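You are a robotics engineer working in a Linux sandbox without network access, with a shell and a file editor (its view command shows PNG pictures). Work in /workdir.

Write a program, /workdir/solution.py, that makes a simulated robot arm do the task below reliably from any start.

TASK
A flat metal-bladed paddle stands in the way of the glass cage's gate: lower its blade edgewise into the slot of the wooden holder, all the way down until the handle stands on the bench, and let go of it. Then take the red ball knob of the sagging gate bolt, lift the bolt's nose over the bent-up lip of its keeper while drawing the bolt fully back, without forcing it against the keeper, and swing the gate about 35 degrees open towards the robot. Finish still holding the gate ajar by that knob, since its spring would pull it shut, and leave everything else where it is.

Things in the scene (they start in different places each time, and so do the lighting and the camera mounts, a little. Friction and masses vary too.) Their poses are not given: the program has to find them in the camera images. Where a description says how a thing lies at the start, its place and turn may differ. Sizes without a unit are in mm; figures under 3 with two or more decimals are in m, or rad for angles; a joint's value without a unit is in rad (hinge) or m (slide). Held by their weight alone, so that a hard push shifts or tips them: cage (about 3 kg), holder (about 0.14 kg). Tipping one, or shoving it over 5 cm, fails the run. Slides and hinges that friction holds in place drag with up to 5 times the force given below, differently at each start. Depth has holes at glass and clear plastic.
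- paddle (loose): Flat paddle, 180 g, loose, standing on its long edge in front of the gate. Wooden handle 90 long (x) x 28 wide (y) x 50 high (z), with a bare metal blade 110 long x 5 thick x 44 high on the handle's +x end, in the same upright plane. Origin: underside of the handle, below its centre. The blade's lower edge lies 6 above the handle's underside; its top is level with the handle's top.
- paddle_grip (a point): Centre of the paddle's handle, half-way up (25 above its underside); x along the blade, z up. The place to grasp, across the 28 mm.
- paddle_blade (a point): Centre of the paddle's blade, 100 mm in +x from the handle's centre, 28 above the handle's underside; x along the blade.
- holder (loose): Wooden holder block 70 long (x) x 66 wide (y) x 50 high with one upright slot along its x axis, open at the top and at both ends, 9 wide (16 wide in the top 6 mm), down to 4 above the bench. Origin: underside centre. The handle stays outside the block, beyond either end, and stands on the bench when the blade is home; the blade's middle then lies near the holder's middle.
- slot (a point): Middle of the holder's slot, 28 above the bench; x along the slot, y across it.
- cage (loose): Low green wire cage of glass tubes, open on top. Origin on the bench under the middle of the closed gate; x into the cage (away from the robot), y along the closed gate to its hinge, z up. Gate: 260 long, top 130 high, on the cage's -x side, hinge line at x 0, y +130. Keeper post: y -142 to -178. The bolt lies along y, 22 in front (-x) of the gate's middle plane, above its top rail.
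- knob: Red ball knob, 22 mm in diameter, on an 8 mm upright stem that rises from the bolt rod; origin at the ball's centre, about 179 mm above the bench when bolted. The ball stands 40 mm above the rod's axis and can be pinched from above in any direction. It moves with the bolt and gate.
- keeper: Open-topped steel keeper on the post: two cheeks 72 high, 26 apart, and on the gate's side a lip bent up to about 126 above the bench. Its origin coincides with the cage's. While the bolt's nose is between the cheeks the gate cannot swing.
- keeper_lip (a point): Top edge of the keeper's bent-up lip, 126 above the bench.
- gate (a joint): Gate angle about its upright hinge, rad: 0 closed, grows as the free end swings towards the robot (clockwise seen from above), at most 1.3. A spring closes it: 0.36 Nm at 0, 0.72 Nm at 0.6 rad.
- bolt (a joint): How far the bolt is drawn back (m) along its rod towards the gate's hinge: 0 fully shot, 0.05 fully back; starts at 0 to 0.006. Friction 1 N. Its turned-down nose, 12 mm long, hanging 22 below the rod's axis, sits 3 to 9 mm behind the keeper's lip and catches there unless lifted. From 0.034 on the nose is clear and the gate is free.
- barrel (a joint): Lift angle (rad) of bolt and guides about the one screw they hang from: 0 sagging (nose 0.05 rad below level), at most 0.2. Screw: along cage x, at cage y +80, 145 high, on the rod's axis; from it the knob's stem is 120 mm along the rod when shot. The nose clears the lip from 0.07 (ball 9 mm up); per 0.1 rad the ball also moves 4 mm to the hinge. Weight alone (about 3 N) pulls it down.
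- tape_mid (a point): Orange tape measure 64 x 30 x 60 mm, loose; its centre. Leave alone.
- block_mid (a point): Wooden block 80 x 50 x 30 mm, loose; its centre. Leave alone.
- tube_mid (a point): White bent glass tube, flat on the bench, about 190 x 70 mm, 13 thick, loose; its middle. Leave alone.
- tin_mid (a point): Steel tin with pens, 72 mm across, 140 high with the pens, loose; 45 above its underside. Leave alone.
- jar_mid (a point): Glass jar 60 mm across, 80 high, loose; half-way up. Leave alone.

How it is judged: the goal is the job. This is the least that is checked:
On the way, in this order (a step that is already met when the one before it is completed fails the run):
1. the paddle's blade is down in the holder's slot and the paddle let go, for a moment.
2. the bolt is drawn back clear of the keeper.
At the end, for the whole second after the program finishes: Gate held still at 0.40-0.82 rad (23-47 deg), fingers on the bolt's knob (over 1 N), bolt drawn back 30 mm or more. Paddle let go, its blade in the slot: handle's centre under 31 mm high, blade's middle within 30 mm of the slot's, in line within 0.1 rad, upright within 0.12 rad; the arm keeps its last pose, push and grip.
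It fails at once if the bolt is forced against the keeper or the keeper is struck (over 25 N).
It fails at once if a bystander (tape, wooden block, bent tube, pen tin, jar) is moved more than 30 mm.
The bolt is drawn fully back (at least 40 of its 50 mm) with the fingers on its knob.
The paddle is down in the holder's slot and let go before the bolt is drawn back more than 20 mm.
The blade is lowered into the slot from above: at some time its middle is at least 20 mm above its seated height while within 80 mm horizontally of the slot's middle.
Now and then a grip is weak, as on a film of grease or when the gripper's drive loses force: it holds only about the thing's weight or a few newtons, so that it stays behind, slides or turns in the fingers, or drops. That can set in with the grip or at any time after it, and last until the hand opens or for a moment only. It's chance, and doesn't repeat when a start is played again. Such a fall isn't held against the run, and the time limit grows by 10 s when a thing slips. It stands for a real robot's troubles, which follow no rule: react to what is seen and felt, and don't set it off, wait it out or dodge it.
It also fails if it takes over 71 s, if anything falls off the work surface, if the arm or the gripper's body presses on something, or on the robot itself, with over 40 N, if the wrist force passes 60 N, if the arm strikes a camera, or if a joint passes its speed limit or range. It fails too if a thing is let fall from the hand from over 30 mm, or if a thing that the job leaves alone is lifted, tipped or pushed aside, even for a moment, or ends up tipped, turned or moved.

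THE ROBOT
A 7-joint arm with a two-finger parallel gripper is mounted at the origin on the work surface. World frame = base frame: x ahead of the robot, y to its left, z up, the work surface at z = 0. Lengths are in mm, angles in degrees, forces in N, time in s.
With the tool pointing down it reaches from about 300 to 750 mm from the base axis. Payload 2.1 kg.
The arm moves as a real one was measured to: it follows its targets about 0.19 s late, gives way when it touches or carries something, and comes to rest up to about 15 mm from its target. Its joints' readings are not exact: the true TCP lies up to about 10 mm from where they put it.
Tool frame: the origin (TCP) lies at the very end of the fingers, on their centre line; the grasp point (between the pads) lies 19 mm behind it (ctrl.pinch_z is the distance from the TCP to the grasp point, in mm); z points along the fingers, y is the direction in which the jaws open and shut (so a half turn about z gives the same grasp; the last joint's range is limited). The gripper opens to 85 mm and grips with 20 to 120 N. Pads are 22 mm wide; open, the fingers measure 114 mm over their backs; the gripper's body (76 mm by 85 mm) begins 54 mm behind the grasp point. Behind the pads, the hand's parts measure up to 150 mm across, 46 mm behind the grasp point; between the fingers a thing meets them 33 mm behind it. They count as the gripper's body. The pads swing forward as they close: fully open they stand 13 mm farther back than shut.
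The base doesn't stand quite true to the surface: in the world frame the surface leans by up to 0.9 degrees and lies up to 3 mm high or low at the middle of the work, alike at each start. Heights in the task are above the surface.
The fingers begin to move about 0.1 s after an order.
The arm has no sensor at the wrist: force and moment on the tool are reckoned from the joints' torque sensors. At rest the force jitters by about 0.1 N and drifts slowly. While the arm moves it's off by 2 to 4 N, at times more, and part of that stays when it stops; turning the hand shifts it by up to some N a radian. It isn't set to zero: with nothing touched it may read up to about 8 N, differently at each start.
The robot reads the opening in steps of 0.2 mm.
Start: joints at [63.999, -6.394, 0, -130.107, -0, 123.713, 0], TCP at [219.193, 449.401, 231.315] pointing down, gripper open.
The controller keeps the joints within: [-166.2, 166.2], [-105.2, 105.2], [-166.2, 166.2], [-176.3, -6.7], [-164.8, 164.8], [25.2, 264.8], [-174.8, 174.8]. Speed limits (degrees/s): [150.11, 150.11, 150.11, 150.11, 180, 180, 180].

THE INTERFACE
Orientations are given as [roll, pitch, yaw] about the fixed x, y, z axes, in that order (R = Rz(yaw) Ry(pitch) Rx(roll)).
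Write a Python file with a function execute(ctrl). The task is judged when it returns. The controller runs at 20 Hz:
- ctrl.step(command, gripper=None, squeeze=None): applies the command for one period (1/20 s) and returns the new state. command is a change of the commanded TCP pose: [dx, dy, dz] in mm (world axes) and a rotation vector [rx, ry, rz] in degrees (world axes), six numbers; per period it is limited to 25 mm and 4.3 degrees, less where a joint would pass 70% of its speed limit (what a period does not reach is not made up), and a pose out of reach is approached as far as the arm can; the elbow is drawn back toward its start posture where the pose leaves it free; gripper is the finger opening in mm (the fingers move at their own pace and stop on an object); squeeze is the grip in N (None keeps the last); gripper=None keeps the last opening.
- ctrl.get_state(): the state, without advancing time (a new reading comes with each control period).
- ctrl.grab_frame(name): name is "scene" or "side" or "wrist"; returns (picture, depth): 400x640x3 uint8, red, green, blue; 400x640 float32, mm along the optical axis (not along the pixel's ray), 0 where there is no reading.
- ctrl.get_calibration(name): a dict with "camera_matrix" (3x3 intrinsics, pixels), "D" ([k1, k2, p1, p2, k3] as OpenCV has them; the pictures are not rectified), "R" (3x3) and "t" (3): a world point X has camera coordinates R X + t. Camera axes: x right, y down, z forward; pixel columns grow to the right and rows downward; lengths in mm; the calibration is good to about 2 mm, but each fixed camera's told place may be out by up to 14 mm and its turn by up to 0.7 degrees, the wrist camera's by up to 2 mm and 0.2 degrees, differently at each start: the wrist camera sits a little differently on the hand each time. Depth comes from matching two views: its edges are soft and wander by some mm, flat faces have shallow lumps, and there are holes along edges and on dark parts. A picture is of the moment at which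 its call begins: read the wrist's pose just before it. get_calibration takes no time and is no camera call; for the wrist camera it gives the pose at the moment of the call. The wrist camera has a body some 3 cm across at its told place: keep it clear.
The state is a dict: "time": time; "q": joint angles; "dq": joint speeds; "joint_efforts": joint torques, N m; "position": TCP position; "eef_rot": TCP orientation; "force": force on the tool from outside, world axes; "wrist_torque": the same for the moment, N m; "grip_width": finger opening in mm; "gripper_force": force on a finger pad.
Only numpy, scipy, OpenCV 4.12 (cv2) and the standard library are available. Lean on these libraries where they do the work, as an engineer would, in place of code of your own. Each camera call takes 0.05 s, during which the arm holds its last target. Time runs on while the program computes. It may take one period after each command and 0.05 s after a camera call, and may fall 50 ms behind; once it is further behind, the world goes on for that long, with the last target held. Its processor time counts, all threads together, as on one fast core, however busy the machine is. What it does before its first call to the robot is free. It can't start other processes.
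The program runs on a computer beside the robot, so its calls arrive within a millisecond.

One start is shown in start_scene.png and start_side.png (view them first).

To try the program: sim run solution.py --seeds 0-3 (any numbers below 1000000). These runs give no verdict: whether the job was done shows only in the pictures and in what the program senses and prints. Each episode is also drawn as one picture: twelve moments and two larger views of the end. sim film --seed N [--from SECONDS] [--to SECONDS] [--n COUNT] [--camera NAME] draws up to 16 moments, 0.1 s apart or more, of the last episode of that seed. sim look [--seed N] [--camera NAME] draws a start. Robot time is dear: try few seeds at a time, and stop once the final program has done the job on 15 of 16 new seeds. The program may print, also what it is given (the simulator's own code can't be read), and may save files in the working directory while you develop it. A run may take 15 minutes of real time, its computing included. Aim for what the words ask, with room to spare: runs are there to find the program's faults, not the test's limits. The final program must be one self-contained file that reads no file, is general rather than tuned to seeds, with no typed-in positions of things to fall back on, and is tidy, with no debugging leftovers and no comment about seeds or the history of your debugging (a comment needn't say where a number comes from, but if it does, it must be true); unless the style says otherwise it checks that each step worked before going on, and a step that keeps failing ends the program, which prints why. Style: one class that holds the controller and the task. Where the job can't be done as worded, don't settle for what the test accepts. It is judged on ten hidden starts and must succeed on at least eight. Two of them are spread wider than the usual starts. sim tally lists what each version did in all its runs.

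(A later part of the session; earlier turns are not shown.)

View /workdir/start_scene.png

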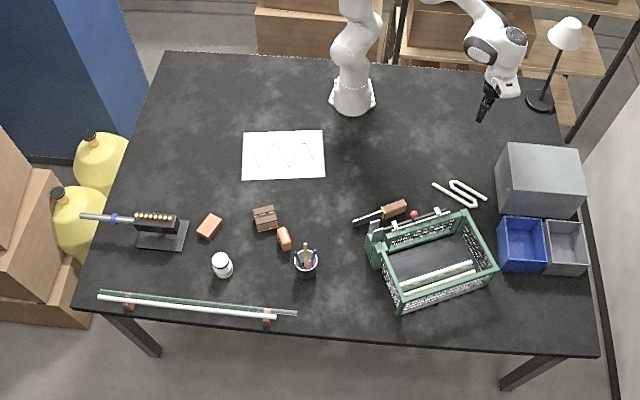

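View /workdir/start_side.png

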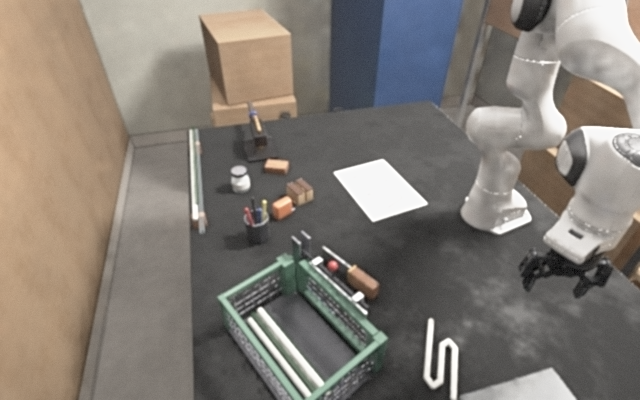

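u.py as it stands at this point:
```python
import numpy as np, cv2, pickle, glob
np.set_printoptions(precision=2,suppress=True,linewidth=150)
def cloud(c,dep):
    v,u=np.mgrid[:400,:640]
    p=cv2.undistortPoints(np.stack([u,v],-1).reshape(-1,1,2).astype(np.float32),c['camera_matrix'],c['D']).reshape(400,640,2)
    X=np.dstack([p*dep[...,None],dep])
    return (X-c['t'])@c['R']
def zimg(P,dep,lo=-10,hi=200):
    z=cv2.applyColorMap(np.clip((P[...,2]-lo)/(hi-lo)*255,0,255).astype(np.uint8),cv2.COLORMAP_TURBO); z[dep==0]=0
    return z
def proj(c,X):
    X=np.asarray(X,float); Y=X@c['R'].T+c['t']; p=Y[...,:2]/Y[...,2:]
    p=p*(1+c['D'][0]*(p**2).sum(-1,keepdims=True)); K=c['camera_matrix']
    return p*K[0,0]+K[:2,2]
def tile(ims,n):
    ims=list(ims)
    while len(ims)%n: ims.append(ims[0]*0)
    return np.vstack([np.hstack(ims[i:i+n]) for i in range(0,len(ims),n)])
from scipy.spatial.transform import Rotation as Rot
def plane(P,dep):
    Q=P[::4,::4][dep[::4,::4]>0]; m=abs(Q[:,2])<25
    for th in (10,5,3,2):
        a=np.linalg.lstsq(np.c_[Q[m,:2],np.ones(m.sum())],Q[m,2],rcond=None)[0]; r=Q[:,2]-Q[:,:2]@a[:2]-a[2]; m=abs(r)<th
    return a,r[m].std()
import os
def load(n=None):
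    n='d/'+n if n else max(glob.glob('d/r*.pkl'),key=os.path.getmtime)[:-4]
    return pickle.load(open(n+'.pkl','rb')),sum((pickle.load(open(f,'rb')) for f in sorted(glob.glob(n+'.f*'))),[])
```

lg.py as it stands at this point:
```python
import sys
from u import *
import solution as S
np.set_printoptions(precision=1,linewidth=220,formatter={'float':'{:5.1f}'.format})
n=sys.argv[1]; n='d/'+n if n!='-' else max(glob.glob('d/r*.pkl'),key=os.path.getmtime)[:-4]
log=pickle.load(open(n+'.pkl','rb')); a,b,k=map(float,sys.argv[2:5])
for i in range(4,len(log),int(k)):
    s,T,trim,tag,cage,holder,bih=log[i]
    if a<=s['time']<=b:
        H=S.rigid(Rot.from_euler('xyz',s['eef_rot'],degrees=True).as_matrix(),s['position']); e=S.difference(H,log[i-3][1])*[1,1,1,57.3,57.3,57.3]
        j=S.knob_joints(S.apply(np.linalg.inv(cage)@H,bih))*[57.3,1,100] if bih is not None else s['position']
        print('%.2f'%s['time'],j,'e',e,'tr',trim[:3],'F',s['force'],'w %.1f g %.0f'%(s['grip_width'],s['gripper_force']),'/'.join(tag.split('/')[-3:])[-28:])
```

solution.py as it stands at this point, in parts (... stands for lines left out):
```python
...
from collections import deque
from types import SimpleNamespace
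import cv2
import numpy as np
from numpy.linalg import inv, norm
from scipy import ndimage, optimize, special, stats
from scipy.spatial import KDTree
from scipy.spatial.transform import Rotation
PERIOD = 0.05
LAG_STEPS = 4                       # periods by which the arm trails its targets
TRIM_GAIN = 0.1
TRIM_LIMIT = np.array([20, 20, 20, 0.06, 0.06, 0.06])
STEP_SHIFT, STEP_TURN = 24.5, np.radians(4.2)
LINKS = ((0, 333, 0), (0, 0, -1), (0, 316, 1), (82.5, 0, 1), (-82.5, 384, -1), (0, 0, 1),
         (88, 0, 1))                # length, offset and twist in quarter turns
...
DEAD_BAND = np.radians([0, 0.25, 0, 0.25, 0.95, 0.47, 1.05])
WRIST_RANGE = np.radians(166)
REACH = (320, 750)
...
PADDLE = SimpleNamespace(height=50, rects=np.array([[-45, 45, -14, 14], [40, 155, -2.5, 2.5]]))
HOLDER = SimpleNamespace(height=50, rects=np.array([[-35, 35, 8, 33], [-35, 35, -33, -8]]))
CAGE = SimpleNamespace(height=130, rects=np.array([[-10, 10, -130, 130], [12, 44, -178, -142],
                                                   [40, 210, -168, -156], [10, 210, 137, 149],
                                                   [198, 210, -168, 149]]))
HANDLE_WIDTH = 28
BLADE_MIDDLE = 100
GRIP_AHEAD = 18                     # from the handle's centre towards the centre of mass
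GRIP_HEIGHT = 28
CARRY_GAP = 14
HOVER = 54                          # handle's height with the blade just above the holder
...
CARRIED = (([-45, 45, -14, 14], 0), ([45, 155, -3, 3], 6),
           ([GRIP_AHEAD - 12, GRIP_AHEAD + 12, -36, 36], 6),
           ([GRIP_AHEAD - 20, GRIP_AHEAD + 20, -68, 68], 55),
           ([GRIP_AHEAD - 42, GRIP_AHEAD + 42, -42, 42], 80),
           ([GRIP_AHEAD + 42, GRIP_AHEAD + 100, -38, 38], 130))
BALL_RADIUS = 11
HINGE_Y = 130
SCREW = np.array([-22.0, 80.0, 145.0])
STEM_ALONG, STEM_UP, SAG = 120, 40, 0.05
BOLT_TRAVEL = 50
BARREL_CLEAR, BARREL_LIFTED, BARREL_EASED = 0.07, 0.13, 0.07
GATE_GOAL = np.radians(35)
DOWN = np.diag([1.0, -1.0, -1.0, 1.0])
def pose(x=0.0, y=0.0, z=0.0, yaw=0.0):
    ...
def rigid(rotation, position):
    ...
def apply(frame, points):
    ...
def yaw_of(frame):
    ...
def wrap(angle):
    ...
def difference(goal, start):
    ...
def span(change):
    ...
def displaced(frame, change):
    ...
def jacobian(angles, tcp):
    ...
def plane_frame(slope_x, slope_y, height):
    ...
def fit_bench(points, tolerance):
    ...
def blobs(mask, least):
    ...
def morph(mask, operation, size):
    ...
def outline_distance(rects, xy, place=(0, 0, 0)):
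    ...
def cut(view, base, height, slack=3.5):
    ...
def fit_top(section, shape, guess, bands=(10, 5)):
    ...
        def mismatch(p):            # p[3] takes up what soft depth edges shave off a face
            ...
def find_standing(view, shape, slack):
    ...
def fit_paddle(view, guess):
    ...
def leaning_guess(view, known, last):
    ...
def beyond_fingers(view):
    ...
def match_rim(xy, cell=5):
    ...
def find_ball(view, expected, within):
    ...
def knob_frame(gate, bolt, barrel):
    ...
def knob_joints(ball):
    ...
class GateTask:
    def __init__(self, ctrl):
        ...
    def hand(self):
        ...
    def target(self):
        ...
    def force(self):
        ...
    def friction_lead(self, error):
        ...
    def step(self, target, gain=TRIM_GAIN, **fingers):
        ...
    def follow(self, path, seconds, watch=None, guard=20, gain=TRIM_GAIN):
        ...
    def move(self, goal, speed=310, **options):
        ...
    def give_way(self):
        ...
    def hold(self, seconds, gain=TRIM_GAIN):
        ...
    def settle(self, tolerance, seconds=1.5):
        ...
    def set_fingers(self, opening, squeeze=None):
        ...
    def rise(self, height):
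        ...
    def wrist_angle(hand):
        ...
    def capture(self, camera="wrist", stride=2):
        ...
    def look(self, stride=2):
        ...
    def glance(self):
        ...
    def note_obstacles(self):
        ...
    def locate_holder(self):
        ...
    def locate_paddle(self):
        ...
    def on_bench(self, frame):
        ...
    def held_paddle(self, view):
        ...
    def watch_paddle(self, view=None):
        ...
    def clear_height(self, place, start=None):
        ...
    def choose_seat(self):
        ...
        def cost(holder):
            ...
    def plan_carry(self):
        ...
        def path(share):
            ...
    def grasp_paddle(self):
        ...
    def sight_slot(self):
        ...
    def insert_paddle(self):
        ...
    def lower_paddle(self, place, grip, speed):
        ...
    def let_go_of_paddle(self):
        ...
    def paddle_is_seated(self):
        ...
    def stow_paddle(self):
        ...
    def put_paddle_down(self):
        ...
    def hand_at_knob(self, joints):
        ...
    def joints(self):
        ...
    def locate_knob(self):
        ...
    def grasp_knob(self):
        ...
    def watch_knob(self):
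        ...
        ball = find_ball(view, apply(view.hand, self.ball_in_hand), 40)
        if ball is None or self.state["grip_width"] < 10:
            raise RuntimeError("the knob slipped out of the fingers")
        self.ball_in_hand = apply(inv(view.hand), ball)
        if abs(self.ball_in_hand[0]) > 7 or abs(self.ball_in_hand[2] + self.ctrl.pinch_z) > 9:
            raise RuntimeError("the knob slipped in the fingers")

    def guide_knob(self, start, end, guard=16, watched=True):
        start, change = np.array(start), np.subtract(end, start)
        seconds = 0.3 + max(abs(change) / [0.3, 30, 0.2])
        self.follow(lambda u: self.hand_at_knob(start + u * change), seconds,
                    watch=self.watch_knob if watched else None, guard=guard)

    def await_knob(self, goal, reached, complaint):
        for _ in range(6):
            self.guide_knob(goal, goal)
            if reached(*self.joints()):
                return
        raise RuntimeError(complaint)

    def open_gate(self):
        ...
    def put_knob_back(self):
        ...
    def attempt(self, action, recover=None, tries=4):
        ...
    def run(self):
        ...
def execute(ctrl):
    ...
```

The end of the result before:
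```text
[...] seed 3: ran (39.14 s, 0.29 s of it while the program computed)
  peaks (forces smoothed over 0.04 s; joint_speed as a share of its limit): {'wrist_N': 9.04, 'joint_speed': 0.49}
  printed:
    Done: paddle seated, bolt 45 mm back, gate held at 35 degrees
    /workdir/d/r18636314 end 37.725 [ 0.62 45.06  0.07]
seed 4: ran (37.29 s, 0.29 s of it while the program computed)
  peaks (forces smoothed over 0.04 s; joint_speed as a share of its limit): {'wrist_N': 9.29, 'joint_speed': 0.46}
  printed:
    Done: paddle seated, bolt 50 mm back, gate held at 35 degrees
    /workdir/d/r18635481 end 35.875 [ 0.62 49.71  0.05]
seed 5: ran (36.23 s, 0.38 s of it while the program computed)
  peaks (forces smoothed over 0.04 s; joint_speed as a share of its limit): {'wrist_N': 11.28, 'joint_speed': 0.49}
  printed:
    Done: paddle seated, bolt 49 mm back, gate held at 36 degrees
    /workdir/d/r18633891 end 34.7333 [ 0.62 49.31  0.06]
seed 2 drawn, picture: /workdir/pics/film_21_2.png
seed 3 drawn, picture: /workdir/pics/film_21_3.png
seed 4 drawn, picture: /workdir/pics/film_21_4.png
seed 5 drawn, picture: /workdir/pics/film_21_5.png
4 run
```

```bash
cd /workdir; cat > st.py <<'E'
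import sys
from u import *
import solution as S
from numpy.linalg import inv
np.set_printoptions(precision=1,linewidth=220,formatter={'float':'{:5.1f}'.format})
HH=lambda s:S.rigid(Rot.from_euler('xyz',s['eef_rot'],degrees=True).as_matrix(),s['position'])
ims=[]
for f in sorted(glob.glob('d/r*.pkl'),key=os.path.getmtime)[-int(sys.argv[1]):]:
    n=f[2:-4]; log,fr=load(n)
    L=[l for l in log if 'insert_paddle/lower' in l[3]]
    out=n
    if L:
        e=np.array([[(inv(l[1])@HH(l[0])@S.pose(x))[1,3] for x in (-47,-117)]+[(inv(l[5])@HH(l[0]))[2,3]-9.3] for l in L]); m=(e[:,2]>33)&(e[:,2]<42)
        F=np.array([l[0]['force'] for l in L]); k=e[:,2]>4
        out+=' entry %s all %.1f Fz %.1f'%(e[m,:2].mean(0),abs(e[:,:2]).max(),(F[k,2]-F[:4,2].mean()).max())
    C=[l for l in log if l[3].endswith('stow_paddle/follow')]
    if C: z=np.array([l[0]['position'][2] for l in C]); out+=' carry z %s'%np.percentile(z,[0,50,100])
    q=np.array([l[0]['q'] for l in log]); out+=' q7 %.0f %.0f'%(q[:,6].min(),q[:,6].max())
    G=[l for l in log if 'grasp_paddle/set_f' in l[3]]
    if G: P=inv(log[-1][4])@HH(G[0][0]); out+=' grip in cage %s %.0f'%(P[:2,3],np.degrees(S.yaw_of(P))-90)
    K=[S.knob_joints(S.apply(inv(l[4])@HH(l[0]),l[6])) for l in log if 'guide_knob' in l[3]]
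    if K:
        K=np.array(K); m=(K[:,1]>K[0,1]+2)&(K[:,1]<34); out+=' bolt %.1f..%.1f'%(K[0,1],K[:,1].max())
        if m.any(): out+=' barrel %.2f-%.2f gate %.3f'%(K[m,2].min(),K[m,2].max(),K[m,0].max())
    print(out)
    v=[x for x in fr if 'seated' in x[4]] or fr
    ims.append(np.hstack([v[-1][1][:,230:480,::-1],fr[-1][1][:,280:430,::-1]])); ims[-1]=cv2.putText(ims[-1].copy(),n,(3,15),0,.5,(0,255,255))
cv2.imwrite('m.png',tile(ims,4))
E
python3 st.py 4; grep -B2 -h -e sight_slot -e is_seated -e locate_knob d/r18636314.txt;  python3 lg.py r18636314 29 50 3 | cut -c1-175
```

View /workdir/m.png

```text
r18633891 entry [  0.1   0.1] all 2.2 Fz 0.8 carry z [ 18.5  22.0  74.9] q7 -118 0 grip in cage [-144.8 -36.3] -15 bolt 1.5..49.3 barrel 0.12-0.16 gate 0.014
r18635481 entry [  0.3   0.4] all 1.7 Fz 1.7 carry z [ 17.1  21.5  76.2] q7 -116 -0 grip in cage [-124.4 -36.9] -11 bolt 3.7..49.8 barrel 0.12-0.16 gate 0.016
r18636314 entry [ -1.4  -1.4] all 3.0 Fz 1.9 carry z [ 20.8  27.4  80.4] q7 -134 0 grip in cage [-141.5 -33.6] -11 bolt 1.5..48.8 barrel 0.11-0.14 gate -0.001
r18646579 entry [ -0.7  -0.7] all 2.6 Fz 1.6 carry z [ 20.0  23.9  78.0] q7 -137 0 grip in cage [-110.4 -19.5] 1 bolt 1.3..48.9 barrel 0.12-0.14 gate 0.005
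16.52 held_paddle [  20.72   -0.94    9.91 -180.     -0.35  179.48]
16.52 fit_top ([ 565.72 -407.68    8.11    1.13   -1.16  -88.7 ], 0.81)
16.52 sight_slot ([ 563.45 -307.73    6.09    1.13   -1.16  -88.7 ], [ 20.66   0.75  10.04 180.     0.35 179.48])
--
17.93 held_paddle [  20.81   -0.86    9.94 -180.     -0.29  179.51]
17.93 fit_top ([ 565.77 -407.82    8.06    1.15   -1.2   -88.71], 0.83)
17.93 sight_slot ([ 563.52 -307.87    5.97    1.15   -1.2   -88.71], [ 20.76   0.69  10.05 180.     0.29 179.51])
--
23.32 fit_top ([ 563.66 -410.83    7.41    1.04   -1.25  -89.73], 0.81)
23.32 fit_top ([ 561.83 -310.83    5.21    1.03   -1.26  -89.3 ], 0.86)
23.32 paddle_is_seated True
26.12 find_ball [608.78 158.46 185.26]
26.12 fit_top ([613.26 202.32   6.1   -1.49  -1.33  30.44], 0.83)
26.12 locate_knob [608.78 158.46 185.26]
29.07 [  0.0   1.8  -1.4] e [  0.2  -0.5  -1.7  -0.1  -0.2   0.0] tr [  1.4   1.5   3.4] F [ -0.1   0.1  -0.2] w 47.9 g 0 open_gate/grasp_knob/settle
29.23 [ -0.1   2.0  -1.0] e [  0.5   0.0  -1.2  -0.1  -0.2  -0.0] tr [  1.3   1.6   3.9] F [ -0.6   0.5  -0.8] w 47.9 g 0 open_gate/grasp_knob/settle
29.38 [ -0.2   2.4  -1.0] e [  0.4   0.4  -1.2  -0.0  -0.2  -0.1] tr [  1.1   1.5   4.2] F [ -1.4   0.1   0.3] w 47.9 g 0 open_gate/grasp_knob/settle
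29.52 [ -0.2   2.1  -1.0] e [  0.6   0.2  -1.1  -0.1  -0.2  -0.1] tr [  1.0   1.4   4.6] F [ -0.0   0.3   0.4] w 47.9 g 0 open_gate/grasp_knob/settle
29.73 [ -0.4   0.9  -0.8] e [  0.9   0.4  -0.7  -0.1  -0.3  -0.1] tr [  1.0   1.4   4.6] F [  0.4   0.5   0.4] w 42.1 g 0 _gate/grasp_knob/set_fingers
29.88 [ -0.4   1.1  -0.7] e [  0.6   0.5  -0.6  -0.0  -0.2  -0.2] tr [  1.0   1.4   4.6] F [ -2.6  -0.7   6.0] w 20.0 g 33 _gate/grasp_knob/set_fingers
30.02 [ -0.3   0.9  -0.4] e [  0.5   0.4  -0.2  -0.1  -0.2  -0.1] tr [  1.0   1.4   4.6] F [ -0.6   0.2   0.2] w 19.4 g 44 _gate/grasp_knob/set_fingers
30.23 [ -0.1   1.5  -0.1] e [  0.5   0.3  -0.3  -0.1  -0.2  -0.1] tr [  0.9   1.3   4.7] F [ -0.5  -0.5   1.3] w 19.4 g 44 open_gate/guide_knob/follow
30.38 [ -0.1   1.5  -0.1] e [  0.1  -0.1  -0.5  -0.1  -0.2  -0.2] tr [  0.8   1.3   4.7] F [  0.3  -0.7   0.7] w 19.4 g 44 open_gate/guide_knob/follow
30.57 [ -0.1   1.6   0.1] e [  0.7  -0.6  -2.6  -0.1  -0.2  -0.2] tr [  0.6   1.4   5.3] F [ -0.4  -1.0  -1.6] w 19.4 g 44 open_gate/guide_knob/follow
30.77 [ -0.1   1.6   0.4] e [  1.2  -1.3  -5.3  -0.0  -0.2  -0.2] tr [  0.4   1.6   6.3] F [  0.3  -0.4  -3.1] w 19.4 g 44 open_gate/guide_knob/follow
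30.93 [ -0.1   1.6   2.1] e [  2.0  -1.7  -7.0   0.0  -0.2  -0.2] tr [  0.1   1.9   7.4] F [  0.9  -0.4  -3.2] w 19.4 g 44 open_gate/guide_knob/follow
31.12 [ -0.0   1.6   6.3] e [  2.1  -1.4  -5.3  -0.1  -0.2   0.1] tr [ -0.2   2.2   8.5] F [  1.1  -0.9  -4.5] w 19.2 g 44 open_gate/guide_knob/follow
31.27 [ -0.0   1.5   8.5] e [  1.9  -1.3  -4.6  -0.0  -0.2   0.1] tr [ -0.7   2.5   9.6] F [  0.3  -0.8  -5.9] w 19.2 g 44 await_knob/guide_knob/follow
31.43 [ -0.0   1.5   9.8] e [  1.7  -1.0  -3.7  -0.0  -0.2   0.1] tr [ -1.1   2.8  10.6] F [  0.5  -0.1  -5.0] w 19.2 g 44 await_knob/guide_knob/follow
31.62 [ -0.1   1.4  10.5] e [  1.5  -0.7  -2.8  -0.1  -0.2   0.2] tr [ -1.6   3.0  11.6] F [  1.4  -0.5  -5.0] w 19.2 g 44 open_gate/guide_knob/follow
31.77 [ -0.1   1.4  10.5] e [  1.7  -0.7  -2.8  -0.1  -0.2   0.2] tr [ -2.1   3.2  12.4] F [  2.3  -1.1  -4.3] w 19.2 g 44 open_gate/guide_knob/follow
31.98 [ -0.0   2.4  10.6] e [  1.9  -1.1  -2.7  -0.1  -0.1  -0.1] tr [ -2.6   3.6  13.3] F [  3.9  -0.0  -5.7] w 19.2 g 44 open_gate/guide_knob/follow
32.12 [ -0.1   4.5  10.8] e [  2.1  -1.5  -2.3  -0.1   0.0  -0.1] tr [ -3.3   4.0  14.0] F [  2.7  -2.1  -4.8] w 19.2 g 44 open_gate/guide_knob/follow
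32.33 [ -0.1   8.6  11.6] e [  2.1  -0.8  -1.3  -0.1   0.1  -0.2] tr [ -4.0   4.6  14.6] F [ -0.8  -3.3  -5.5] w 19.2 g 44 open_gate/guide_knob/follow
32.52 [ -0.2  13.2  12.5] e [  1.8  -0.7  -0.4  -0.1   0.1  -0.2] tr [ -4.7   5.1  14.9] F [ -1.2  -3.5  -5.1] w 19.2 g 44 open_gate/guide_knob/follow
32.67 [ -0.2  17.7  13.0] e [  2.1  -1.2   0.2  -0.1   0.2  -0.1] tr [ -5.5   5.7  14.9] F [  0.3  -2.8  -4.4] w 19.2 g 44 open_gate/guide_knob/follow
32.88 [ -0.3  25.2  13.4] e [  1.0   0.5   0.5  -0.2   0.3  -0.1] tr [ -6.2   6.2  14.7] F [  1.8  -1.6  -5.4] w 19.2 g 44 open_gate/guide_knob/follow
33.02 [ -0.3  30.3  13.7] e [  1.3   0.2   0.7  -0.2   0.3  -0.1] tr [ -6.6   6.2  14.6] F [  1.7   0.3  -5.2] w 19.2 g 44 open_gate/guide_knob/follow
33.23 [ -0.3  37.0  14.3] e [  0.6   1.4   0.8  -0.2   0.4  -0.0] tr [ -7.1   6.3  14.3] F [  2.5  -0.2  -6.4] w 19.2 g 44 open_gate/guide_knob/follow
33.42 [ -0.4  42.4  14.4] e [  0.3   1.9   1.0  -0.1   0.2  -0.0] tr [ -7.4   6.1  14.0] F [  2.1  -2.9  -5.1] w 19.2 g 44 open_gate/guide_knob/follow
33.58 [ -0.4  45.9  14.3] e [  0.8   1.3   0.9  -0.1   0.1   0.0] tr [ -7.6   5.9  13.7] F [  2.5  -1.8  -5.3] w 19.2 g 44 open_gate/guide_knob/follow
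33.77 [ -0.4  47.6  14.3] e [  1.6   0.1   1.1   0.0  -0.1   0.0] tr [ -8.0   5.7  13.4] F [  3.6  -1.3  -6.3] w 19.2 g 44 open_gate/guide_knob/follow
33.92 [ -0.3  47.7  14.3] e [  2.5  -1.6   1.2   0.0  -0.2   0.0] tr [ -8.6   6.0  13.0] F [  4.4  -1.6  -5.7] w 19.2 g 44 await_knob/guide_knob/follow
34.08 [ -0.3  47.7  14.4] e [  2.4  -1.9   1.3   0.0  -0.2   0.0] tr [ -9.4   6.5  12.7] F [  5.2  -1.6  -5.5] w 19.2 g 44 await_knob/guide_knob/follow
34.27 [ -0.1  47.7  14.5] e [  2.1  -1.9   1.3   0.0  -0.2  -0.0] tr [-10.1   7.1  12.3] F [  5.8  -1.7  -4.1] w 19.2 g 44 open_gate/guide_knob/follow
34.42 [  0.2  47.6  13.9] e [ -0.3   1.3   0.5  -0.0  -0.1   0.0] tr [-10.7   7.7  11.9] F [  5.1  -0.0  -4.1] w 19.2 g 44 open_gate/guide_knob/follow
34.62 [  0.5  47.5  13.4] e [  0.4   1.3   0.3  -0.1  -0.1  -0.2] tr [-10.8   7.3  11.8] F [  5.3  -1.6  -5.9] w 19.2 g 44 open_gate/guide_knob/follow
34.77 [  1.3  47.6  13.5] e [  1.7   1.9   0.6  -0.1  -0.2   0.2] tr [-11.1   6.8  11.6] F [  5.1  -0.4  -4.1] w 19.2 g 44 open_gate/guide_knob/follow
34.98 [  3.5  47.7  13.2] e [  1.4   1.9   0.7  -0.0  -0.1   0.1] tr [-11.9   6.1  11.4] F [  4.4  -1.9  -5.0] w 19.2 g 44 open_gate/guide_knob/follow
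35.17 [  6.4  47.9  12.4] e [  0.6   1.5   0.3  -0.0  -0.1  -0.4] tr [-12.5   5.5  11.2] F [  5.8   0.1  -4.9] w 19.2 g 44 open_gate/guide_knob/follow
35.33 [  8.8  47.9  12.0] e [  2.0   1.9   0.4  -0.1  -0.2   0.2] tr [-13.1   5.1  11.1] F [  5.3  -1.1  -3.7] w 19.2 g 44 open_gate/guide_knob/follow
35.52 [ 12.5  48.0  11.3] e [  0.7   1.8   0.3   0.0  -0.1  -0.3] tr [-13.7   4.7  11.0] F [  5.5   0.9  -4.9] w 19.2 g 44 open_gate/guide_knob/follow
35.67 [ 15.2  48.1  11.0] e [  2.3   2.0   0.6  -0.0  -0.2   0.2] tr [-14.0   4.5  11.0] F [  6.1   0.4  -3.3] w 19.2 g 44 open_gate/guide_knob/follow
35.88 [ 19.2  48.3  10.5] e [  1.2   2.0   0.6   0.0  -0.2  -0.2] tr [-14.9   3.9  10.8] F [  5.2   0.8  -4.4] w 19.2 g 44 open_gate/guide_knob/follow
36.08 [ 23.1  48.5   9.8] e [ -0.1   2.1   0.3   0.0  -0.3  -0.9] tr [-15.3   3.8  10.8] F [  6.2   0.7  -5.4] w 19.2 g 44 open_gate/guide_knob/follow
36.23 [ 25.7  48.6   9.4] e [  1.3   2.2   0.6   0.1  -0.3  -0.3] tr [-15.7   3.4  10.6] F [  6.4   1.5  -4.6] w 19.2 g 44 open_gate/guide_knob/follow
36.42 [ 29.1  48.8   8.4] e [  0.1   2.3   0.3   0.1  -0.3  -0.8] tr [-16.4   2.7  10.5] F [  7.6   1.8  -4.1] w 19.2 g 44 open_gate/guide_knob/follow
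36.58 [ 31.3  48.4   7.9] e [  0.6   1.8   0.2   0.1  -0.2  -0.5] tr [-16.7   2.1  10.4] F [  8.9   1.8  -4.5] w 19.2 g 44 open_gate/guide_knob/follow
36.77 [ 33.7  47.0   7.6] e [ -0.4   0.5   0.1   0.0  -0.1  -0.8] tr [-17.0   1.8  10.3] F [  8.2   0.0  -5.6] w 19.2 g 44 open_gate/guide_knob/follow
36.98 [ 35.0  45.6   7.4] e [ -1.1  -0.6   0.3   0.0  -0.1  -0.9] tr [-17.0   1.7  10.2] F [  8.8   1.3  -5.2] w 19.2 g 44 open_gate/guide_knob/follow
37.12 [ 35.4  45.1   7.4] e [ -1.0  -1.2   0.3  -0.0  -0.1  -0.6] tr [-16.7   2.0  10.1] F [ 10.0   1.2  -4.3] w 19.2 g 44 await_knob/guide_knob/follow
37.33 [ 35.3  45.0   7.5] e [ -1.0  -1.2   0.3  -0.0  -0.0  -0.6] tr [-16.4   2.3  10.0] F [  9.9   1.0  -3.9] w 19.2 g 44 await_knob/guide_knob/follow
37.48 [ 35.4  45.0   7.5] e [ -0.9  -1.2   0.4  -0.0  -0.0  -0.5] tr [-16.4   2.3  10.0] F [ 10.3   0.9  -3.9] w 19.2 g 44 open_gate/hold
37.62 [ 35.3  45.0   7.5] e [ -0.8  -1.2   0.4  -0.0  -0.1  -0.5] tr [-16.4   2.3  10.0] F [ 10.4   1.1  -4.1] w 19.2 g 44 open_gate/hold
```

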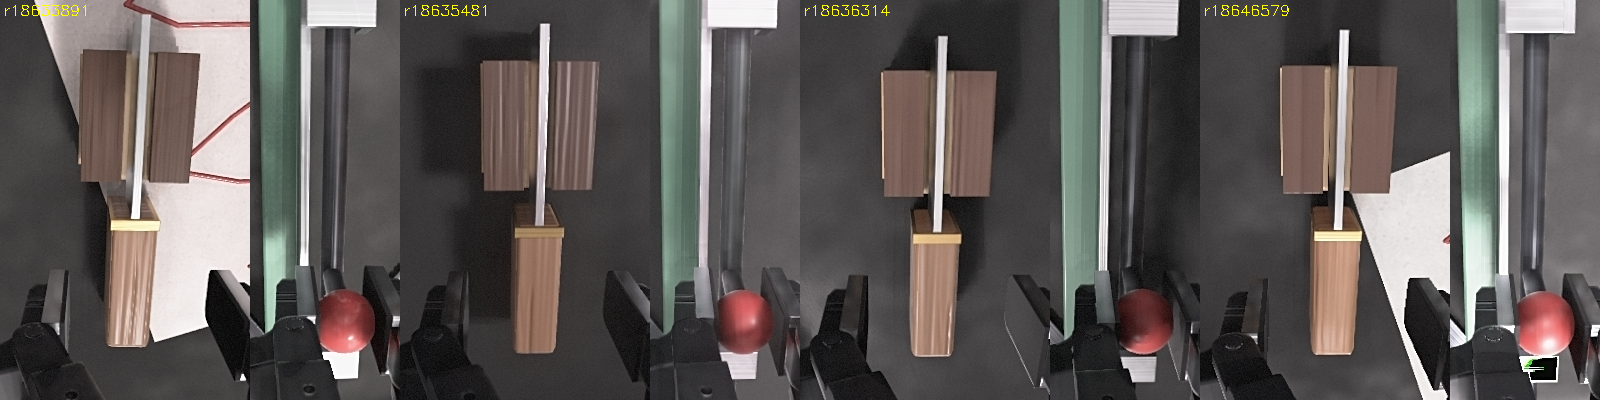

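```bash
cd /workdir; cat > ins.py <<'E'
exec(open('st.py').read().split('ims=[]')[0])
log=pickle.load(open('d/'+sys.argv[1]+'.pkl','rb'))
for l in [l for l in log if 'insert_paddle' in l[3]][::2]:
    H=HH(l[0]);print('%.2f'%l[0]['time'],np.array([(inv(l[1])@H@S.pose(x))[1,3] for x in (-47,-117)]+[(inv(l[5])@H)[2,3]-9.3,(inv(l[5])@l[1])[2,3]-9.3]),l[2][:3],l[0]['dq'],l[0]['force'],l[3][26:])
E
python3 ins.py r18636314; python3 ins.py r18646579
```

```text
16.57 [ -0.0  -0.0  58.6  58.8] [  5.5  -1.2   6.7] [ -1.2   1.2   0.9   2.2  -1.3  -1.2  -0.1] [ -0.4   0.9  -3.1] move/follow
16.68 [ -0.6  -0.4  58.6  57.3] [  5.5  -2.0   6.8] [ -0.9   0.9   0.6   1.3  -1.0  -0.4   0.1] [ -1.9   0.8  -2.9] move/follow
16.77 [ -1.3  -1.0  58.3  55.6] [  5.5  -2.8   6.9] [ -1.1   1.0   0.8   0.9  -0.0  -0.0  -0.0] [ -1.8  -0.1  -2.7] move/follow
16.88 [ -1.4  -1.3  57.9  54.7] [  5.5  -3.4   6.8] [ -1.0   1.2   1.3   1.6   0.1  -0.1   4.1] [ -1.3   0.7  -2.2] move/follow
16.98 [ -0.6  -0.9  57.6  54.7] [  5.6  -3.6   6.4] [ -1.1   1.1   1.6   1.5  -0.1  -0.1   1.6] [ -0.7   1.6  -1.5] settle
17.07 [  0.1  -0.0  57.0  54.7] [  5.6  -3.7   5.9] [ -1.6   0.8   2.0   0.2  -3.1  -0.1   0.1] [  0.8   0.6  -1.1] settle
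17.18 [ -0.4  -0.1  55.5  54.7] [  5.6  -3.9   5.5] [ -1.5   1.6   1.7  -0.0  -3.5   0.1  -0.1] [  1.4   1.4  -1.9] settle
17.27 [ -1.0  -0.7  53.6  54.7] [  5.8  -4.1   5.5] [ -2.1   1.6   2.1  -0.0   0.1  -0.0   0.7] [  1.0  -0.4  -2.2] settle
17.38 [ -1.5  -1.4  52.7  54.7] [  6.1  -4.3   5.8] [ -2.3  -0.1   2.2   0.3   0.1   0.4   2.4] [ -0.8   1.6  -0.9] settle
17.48 [ -0.7  -0.8  53.4  54.7] [  6.3  -4.6   6.2] [ -1.4   0.1   1.1   1.3  -1.0   0.5  -0.1] [  0.3   0.6  -2.3] settle
17.57 [  0.2   0.3  54.3  54.7] [  6.4  -4.7   6.4] [ -1.0  -0.0   1.0   0.9  -3.8   0.3   0.1] [  0.7   1.0  -2.4] settle
17.68 [  0.8   1.1  54.8  54.7] [  6.3  -4.6   6.5] [ -1.3   0.1   1.6   0.2  -0.0   0.7   0.6] [  0.5   0.4  -1.8] settle
17.77 [  1.2   1.3  54.8  54.7] [  6.2  -4.3   6.4] [ -2.4   0.0   2.8   0.0   0.0   0.5   2.9] [  0.5   0.6  -2.9] settle
17.88 [  1.6   1.4  54.8  54.7] [  5.9  -4.2   6.4] [ -1.6   0.1   1.8   0.0   0.1   0.3   0.0] [  1.0   1.6  -2.4] settle
18.02 [  1.6   1.7  54.8  53.9] [  5.6  -4.1   6.4] [ -0.5  -0.0   0.6   0.0  -2.6   0.1  -0.0] [ -0.1   0.2  -2.2] move/follow
18.12 [  1.6   1.8  54.8  51.8] [  5.3  -4.0   6.4] [ -0.9  -0.1   1.0  -0.0   0.2   0.1   0.1] [  0.7  -0.1  -1.9] move/follow
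18.23 [  1.6   1.8  54.4  49.7] [  5.0  -3.8   6.3] [ -2.5   1.0   2.7  -0.0  -0.0   0.0   0.7] [  1.4  -0.8  -0.8] move/follow
18.32 [  0.9   0.9  52.3  48.7] [  4.7  -3.8   5.9] [ -2.0   2.6   1.8  -0.1   0.0   0.7   0.3] [  1.9  -0.4  -0.7] move/follow
18.43 [  0.2   0.2  49.6  48.7] [  4.6  -3.9   5.6] [ -0.5   2.6   0.1  -0.0  -0.9   1.7  -0.1] [  1.3  -1.1  -2.6] settle
18.52 [ -0.2  -0.1  47.6  48.7] [  4.6  -3.9   5.6] [ -0.1   1.1  -0.0  -0.1  -2.3   2.5   1.1] [  1.2  -0.7  -2.9] settle
18.62 [  0.8   0.9  47.8  48.7] [  4.6  -3.8   5.9] [ -0.4   0.2   0.7  -0.0  -0.0   3.0   1.2] [  1.4   1.6  -2.0] settle
18.73 [  1.9   1.8  48.1  48.7] [  4.4  -3.5   6.0] [ -1.9   0.0   2.4   0.0   0.0   1.1   0.5] [ -0.1   1.5  -2.2] settle
18.82 [  2.4   2.3  48.1  48.7] [  3.9  -3.3   6.1] [ -1.5  -0.1   1.7   0.0  -0.0  -0.1  -0.0] [  0.9   1.3  -2.5] settle
18.93 [  2.4   2.4  48.1  48.7] [  3.5  -3.2   6.2] [ -0.2  -0.1   0.2  -0.1  -2.3   0.0   0.0] [  0.9   0.8  -2.1] settle
19.02 [  2.2   2.4  48.1  48.7] [  3.0  -3.0   6.4] [ -0.2  -0.0  -0.0   0.1  -1.8  -0.0   0.7] [  0.3  -0.4  -2.4] settle
19.12 [  2.1   2.2  48.0  48.7] [  2.6  -2.8   6.5] [ -1.2  -0.0   1.2   0.1   0.1   0.1   1.9] [ -0.2   0.4  -1.8] settle
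19.23 [  2.1   2.0  48.0  48.7] [  2.2  -2.5   6.6] [ -1.8  -0.1   1.9   0.1   0.0  -0.0   0.1] [ -0.6  -0.2  -1.5] settle
19.32 [  2.2   2.1  47.9  48.7] [  1.7  -2.3   6.8] [ -1.1  -0.0   1.1   0.0  -0.1   0.0  -0.0] [ -0.2  -0.4  -0.9] settle
19.43 [  2.1   2.1  47.9  48.3] [  1.3  -2.2   6.9] [ -0.1  -0.1   0.0   0.0  -2.1  -0.1   0.1] [ -0.4  -0.6  -0.7] lower_paddle/move/follow
19.52 [  1.9   2.0  47.8  47.2] [  0.9  -2.0   7.1] [ -0.1  -0.1   0.1  -0.1  -0.6  -0.0  -0.1] [  0.3  -0.5  -2.1] lower_paddle/move/follow
19.62 [  1.8   1.9  47.7  45.3] [  0.5  -1.7   7.2] [ -1.1   0.1   1.3  -0.1  -0.0   0.0   1.0] [  0.3  -0.9  -2.5] lower_paddle/move/follow
19.73 [  1.3   1.3  47.3  42.9] [  0.2  -1.5   7.1] [ -1.4  -0.0   1.5  -1.7  -0.1   0.0   0.6] [  0.9  -0.1  -0.3] lower_paddle/move/follow
19.82 [ -0.8  -0.9  45.2  40.0] [  0.0  -1.4   6.9] [ -0.9   0.1   0.8  -3.6  -0.1   0.9  -0.1] [  1.1   1.6  -1.6] lower_paddle/move/follow
19.93 [ -2.7  -2.8  42.6  36.7] [  0.3  -1.6   6.8] [ -0.2   1.1   0.1  -2.5  -0.5   3.2  -0.1] [  0.5   1.5  -0.6] lower_paddle/move/follow
20.02 [ -2.5  -2.5  40.5  33.1] [  0.9  -2.0   6.5] [ -0.1   2.2   0.4  -0.1  -0.5   5.2  -0.1] [ -0.7   0.8  -0.3] lower_paddle/move/follow
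20.12 [ -1.3  -1.3  38.6  29.2] [  1.3  -2.2   6.0] [ -0.7   2.7   0.8  -0.0  -0.1   4.5  -0.1] [  0.1  -0.0  -1.5] lower_paddle/move/follow
20.23 [ -0.3  -0.3  36.6  25.3] [  1.5  -2.4   5.3] [ -0.8   3.1   1.0   0.0   0.3   3.5   0.2] [ -1.6   0.6  -0.8] lower_paddle/move/follow
20.32 [ -0.4  -0.4  32.8  21.2] [  1.6  -2.4   4.9] [ -0.6   4.9   0.5   0.0   0.1   4.3   0.0] [ -1.3   1.0  -1.5] lower_paddle/move/follow
20.43 [ -0.6  -0.5  27.7  17.3] [  1.6  -2.4   4.9] [ -0.3   5.4   0.4   0.0  -0.2   5.7  -0.2] [ -0.1   0.7  -2.8] lower_paddle/move/follow
20.52 [ -0.6  -0.5  22.6  13.4] [  1.7  -2.6   4.1] [ -0.1   5.1   0.4  -0.0  -0.4   5.2  -0.1] [  0.4  -0.6  -1.3] lower_paddle/move/follow
20.62 [ -0.7  -0.5  18.0   9.8] [  1.9  -2.9   3.5] [ -0.2   4.6   0.6  -0.0  -0.1   4.4   0.1] [  1.1  -0.9  -1.6] lower_paddle/move/follow
20.73 [ -0.9  -0.8  13.6   6.5] [  2.1  -3.2   3.0] [ -0.4   4.3   0.7   0.0   0.0   4.6   0.2] [  0.8   0.4   0.5] lower_paddle/move/follow
20.82 [ -0.9  -0.8   9.8   3.6] [  2.3  -3.6   2.6] [ -0.3   4.0   0.4   0.3  -0.3   3.6   0.1] [  0.9   1.1  -2.5] lower_paddle/move/follow
20.93 [ -1.4  -1.3   6.2   1.2] [  2.5  -4.0   2.3] [ -0.1   3.9   0.2   1.3  -0.7   0.2   0.3] [  3.0   0.0  -1.4] lower_paddle/move/follow
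21.02 [ -2.3  -2.1   2.8  -0.7] [  2.9  -4.5   2.1] [ -0.5   3.8   0.3   1.5  -0.0   0.1   0.4] [  1.8   0.4  -0.7] lower_paddle/move/follow
21.12 [ -2.3  -2.2   0.5  -1.8] [  3.4  -5.0   2.1] [ -1.0   0.0   0.8   0.6  -2.6   5.7   0.4] [ -2.3   2.4  -1.1] lower_paddle/move/follow
21.23 [ -1.8  -1.8   0.5  -2.3] [  3.8  -5.4   1.9] [ -1.0   0.5   0.9   0.6   0.3   1.3   0.0] [  0.1   0.0   2.1] lower_paddle/move/follow
21.32 [ -1.6  -1.6   0.5  -2.3] [  4.1  -5.7   1.5] [ -0.5  -0.1   0.5   0.0  -0.3  -0.2   0.0] [ -1.0   1.2   3.7] lower_paddle/hold
21.43 [ -1.5  -1.5   0.5  -2.3] [  4.5  -5.9   1.0] [  0.0   0.0  -0.1   0.1  -0.5  -0.1   0.1] [ -0.0   0.5   3.3] lower_paddle/hold
21.52 [ -1.4  -1.4   0.4  -2.3] [  4.8  -6.2   0.5] [ -0.1   0.0  -0.0   0.1  -0.2   0.2   0.1] [ -0.4   1.0   3.5] lower_paddle/hold
15.38 [ -1.3  -1.5  59.0  58.6] [  5.1  -2.4   5.7] [ -3.9   1.3   3.4   2.1   0.0  -1.2  -0.3] [  0.5   0.9  -3.5] move/follow
15.47 [ -1.5  -1.9  58.9  57.1] [  5.1  -2.9   5.7] [ -3.3   0.8   2.9   1.3  -0.0  -0.6  -0.8] [ -0.3   0.9  -1.4] move/follow
15.57 [ -1.5  -2.2  58.6  55.3] [  5.2  -3.3   5.7] [ -3.4   0.9   3.8   1.2   0.0  -0.0  -1.5] [ -1.7   0.9  -2.8] move/follow
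15.68 [ -0.7  -1.2  58.2  54.4] [  5.1  -3.6   5.5] [ -3.1   1.2   4.3   1.4  -0.0  -0.0  -1.4] [  0.2  -0.1  -3.8] move/follow
15.78 [  0.4   0.1  57.5  54.4] [  5.1  -3.6   5.0] [ -2.4   1.2   3.6   0.0   0.1   0.1  -1.2] [ -0.5  -0.4  -4.3] settle
15.88 [  0.2   0.2  55.8  54.4] [  4.9  -3.7   4.5] [ -1.7   2.0   2.2  -0.1   0.1  -0.1  -1.5] [  0.0   0.7  -2.9] settle
15.97 [ -0.5  -0.5  53.8  54.4] [  4.9  -4.0   4.3] [ -1.0   1.9   0.9   0.0  -0.0  -0.0   0.1] [  0.2  -0.5  -2.5] settle
16.07 [ -1.2  -1.2  52.6  54.4] [  4.9  -4.4   4.5] [ -0.9   0.2   0.7  -0.0  -0.0   0.2  -0.1] [ -0.7  -0.3  -2.9] settle
16.18 [ -0.8  -0.9  53.0  54.4] [  5.0  -4.8   4.8] [ -1.6   0.2   1.1   1.3  -0.0   0.0   0.0] [  0.9  -0.2  -2.8] settle
16.27 [ -0.1  -0.1  53.6  54.4] [  5.1  -5.1   5.1] [ -1.9  -0.1   1.5   0.9  -1.3   0.3   0.1] [  1.2  -1.4  -4.7] settle
16.38 [  0.5   0.6  54.0  54.4] [  5.1  -5.2   5.2] [ -1.9   0.0   1.7   0.3  -1.4   0.7  -0.1] [  0.4  -0.1  -4.9] settle
16.52 [  0.8   0.9  54.1  54.2] [  4.9  -5.1   5.3] [ -1.9  -0.0   1.6   0.0  -0.0   0.5   0.0] [  1.0  -0.2  -4.7] move/follow
16.62 [  0.9   0.9  54.2  52.5] [  4.8  -5.0   5.4] [ -1.7  -0.0   1.6   0.1  -0.0   0.5   0.0] [ -0.1   0.7  -4.6] move/follow
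16.73 [  0.9   0.9  54.1  50.3] [  4.7  -4.9   5.4] [ -1.7   0.3   1.7   0.0  -1.8   0.2  -0.1] [  0.3  -0.3  -4.6] move/follow
16.82 [  0.5   0.6  53.0  48.7] [  4.5  -4.7   5.2] [ -2.1   1.8   2.1  -0.0  -1.3   0.5  -0.0] [ -0.8  -0.8  -3.8] move/follow
16.93 [  0.2   0.3  50.9  48.4] [  4.5  -4.6   4.9] [ -2.2   2.7   2.4  -0.0  -0.1   2.2  -0.0] [ -0.9  -1.1  -2.4] settle
17.02 [  0.1   0.2  48.8  48.4] [  4.5  -4.6   4.6] [ -1.6   2.3   1.7  -0.0  -0.3   2.1   0.0] [  0.5  -0.1  -5.8] settle
17.12 [  0.4   0.6  47.7  48.4] [  4.5  -4.6   4.6] [ -1.0   0.5   0.8  -0.0  -2.7   2.6   1.2] [ -0.4  -0.2  -4.7] settle
17.23 [  1.6   1.8  48.0  48.4] [  4.4  -4.4   4.7] [ -1.1  -0.1   1.1   0.0  -1.5   2.1   1.7] [ -0.5   0.1  -4.4] settle
17.32 [  2.3   2.4  48.2  48.4] [  4.1  -4.1   4.8] [ -1.9   0.1   2.2   0.0  -0.0   1.0   1.9] [ -0.7   0.2  -3.8] settle
17.43 [  2.5   2.4  48.2  48.4] [  3.7  -3.8   4.8] [ -2.2  -0.0   2.4   0.1  -0.0   0.1   0.0] [ -0.4  -0.2  -4.9] settle
17.52 [  2.6   2.6  48.1  48.4] [  3.3  -3.5   4.9] [ -1.4  -0.1   1.5   0.1  -1.8   0.0  -0.0] [  0.1  -0.2  -5.3] settle
17.62 [  2.6   2.9  48.1  48.4] [  2.8  -3.2   4.9] [ -0.7   0.0   0.6  -0.0  -2.4  -0.1   0.1] [  0.7  -0.9  -4.8] settle
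17.73 [  2.5   2.8  48.0  48.4] [  2.4  -2.9   5.0] [ -1.2  -0.1   1.2  -0.1   0.0   0.2   1.9] [ -0.2  -0.5  -4.5] settle
17.82 [  2.2   2.2  47.9  48.4] [  2.0  -2.7   5.0] [ -2.0  -0.0   1.9  -0.2   0.0  -0.1   1.4] [ -0.4  -0.0  -4.0] settle
17.93 [  1.9   1.8  47.6  48.3] [  1.6  -2.4   5.2] [ -1.7  -0.0   1.8  -0.3   0.0  -0.0   0.1] [ -0.5  -0.5  -4.3] lower_paddle/move/follow
18.02 [  1.7   1.7  47.4  47.5] [  1.2  -2.2   5.3] [ -1.1   0.1   1.1  -0.1  -2.0  -0.1   0.1] [  0.5  -1.1  -3.7] lower_paddle/move/follow
18.12 [  1.6   1.9  47.3  46.0] [  1.0  -2.0   5.5] [ -0.8   0.1   0.8  -0.0  -0.9   0.1   0.0] [  0.1  -0.0  -3.3] lower_paddle/move/follow
18.23 [  1.4   1.6  47.1  43.9] [  0.7  -1.9   5.6] [ -1.5  -0.0   1.5  -1.1  -0.1   0.1   0.8] [  0.8   0.0  -2.1] lower_paddle/move/follow
18.32 [ -0.4  -0.4  45.8  41.2] [  0.5  -1.8   5.5] [ -1.9   0.1   1.7  -2.8   0.1   1.4   0.8] [ -0.1   0.3  -3.4] lower_paddle/move/follow
18.43 [ -2.2  -2.2  43.8  38.1] [  0.7  -1.9   5.3] [ -1.4   1.4   1.4  -2.2   0.1   3.3  -0.0] [ -0.5  -0.7  -3.3] lower_paddle/move/follow
18.52 [ -2.0  -2.1  41.8  34.6] [  1.1  -2.2   5.0] [ -1.1   2.6   1.2  -0.0  -0.1   6.1   0.1] [  0.6  -0.7  -4.4] lower_paddle/move/follow
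18.62 [ -0.7  -0.7  40.1  30.9] [  1.4  -2.5   4.5] [ -0.7   3.2   1.0   0.0  -0.0   5.2  -0.0] [ -0.4  -0.5  -3.5] lower_paddle/move/follow
18.73 [ -0.1  -0.1  37.3  26.9] [  1.5  -2.6   3.8] [ -0.7   4.3   1.0   0.1  -0.1   5.1  -0.0] [  0.2  -0.4  -3.5] lower_paddle/move/follow
18.82 [ -0.1  -0.0  33.4  22.9] [  1.5  -2.7   3.0] [ -0.9   5.4   1.0  -0.0   0.1   5.4  -0.0] [  0.1  -0.4  -3.1] lower_paddle/move/follow
18.93 [ -0.4  -0.3  28.7  18.9] [  1.5  -2.7   3.0] [ -1.1   6.1   1.1  -0.0  -0.1   5.6  -0.1] [  0.8   0.5  -3.4] lower_paddle/move/follow
19.02 [ -0.6  -0.6  23.9  15.0] [  1.6  -2.8   2.7] [ -1.1   5.7   1.1   0.0   0.0   6.4   0.0] [ -0.1  -0.9  -4.0] lower_paddle/move/follow
19.12 [ -0.6  -0.5  19.5  11.2] [  1.6  -3.0   2.1] [ -0.7   5.5   1.1   0.1  -0.1   5.7  -0.1] [  0.4  -0.7  -3.5] lower_paddle/move/follow
19.23 [ -0.7  -0.5  15.4   7.8] [  1.7  -3.3   1.6] [ -0.7   5.1   0.7  -0.1  -0.4   5.0  -0.0] [  1.4  -0.2  -2.9] lower_paddle/move/follow
19.32 [ -0.9  -0.7  11.4   4.6] [  1.9  -3.5   1.2] [ -0.5   5.0   0.7   0.5  -0.4   4.7   0.1] [  2.2   0.1  -3.3] lower_paddle/move/follow
19.43 [ -0.9  -0.7   7.8   2.0] [  2.0  -3.9   0.8] [ -0.8   5.0   0.8   1.3  -0.0   3.3   0.3] [  1.5  -0.7  -3.9] lower_paddle/move/follow
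19.52 [ -0.9  -0.8   4.4  -0.2] [  2.1  -4.2   0.5] [ -0.9   4.9   0.7   1.7   0.0   2.2   0.3] [ -0.3  -0.6  -3.4] lower_paddle/move/follow
19.62 [ -0.9  -0.8   1.4  -1.7] [  2.3  -4.5   0.3] [ -0.6   4.4   0.4   2.0  -0.5   1.4   0.0] [ -0.1  -0.3  -3.2] lower_paddle/move/follow
19.73 [ -0.7  -0.5  -0.2  -2.5] [  2.5  -4.8   0.2] [ -0.9   0.5   0.7   1.5  -0.2  -2.5   0.5] [  0.1  -1.4  -0.9] lower_paddle/move/follow
19.82 [ -0.7  -0.6  -0.4  -2.6] [  2.6  -4.9   0.0] [ -0.7   0.0   0.6  -0.0   0.1  -0.2   0.2] [  0.0   0.7   0.9] lower_paddle/hold
19.93 [ -0.7  -0.6  -0.3  -2.6] [  2.7  -5.1  -0.3] [ -0.6   0.0   0.4   0.0  -0.3  -0.0   0.0] [ -0.4   0.7   0.5] lower_paddle/hold
20.02 [ -0.6  -0.5  -0.3  -2.6] [  2.8  -5.2  -0.8] [ -0.1   0.0   0.1   0.1  -0.8   0.1   0.5] [ -0.2   0.8   0.5] lower_paddle/hold
```

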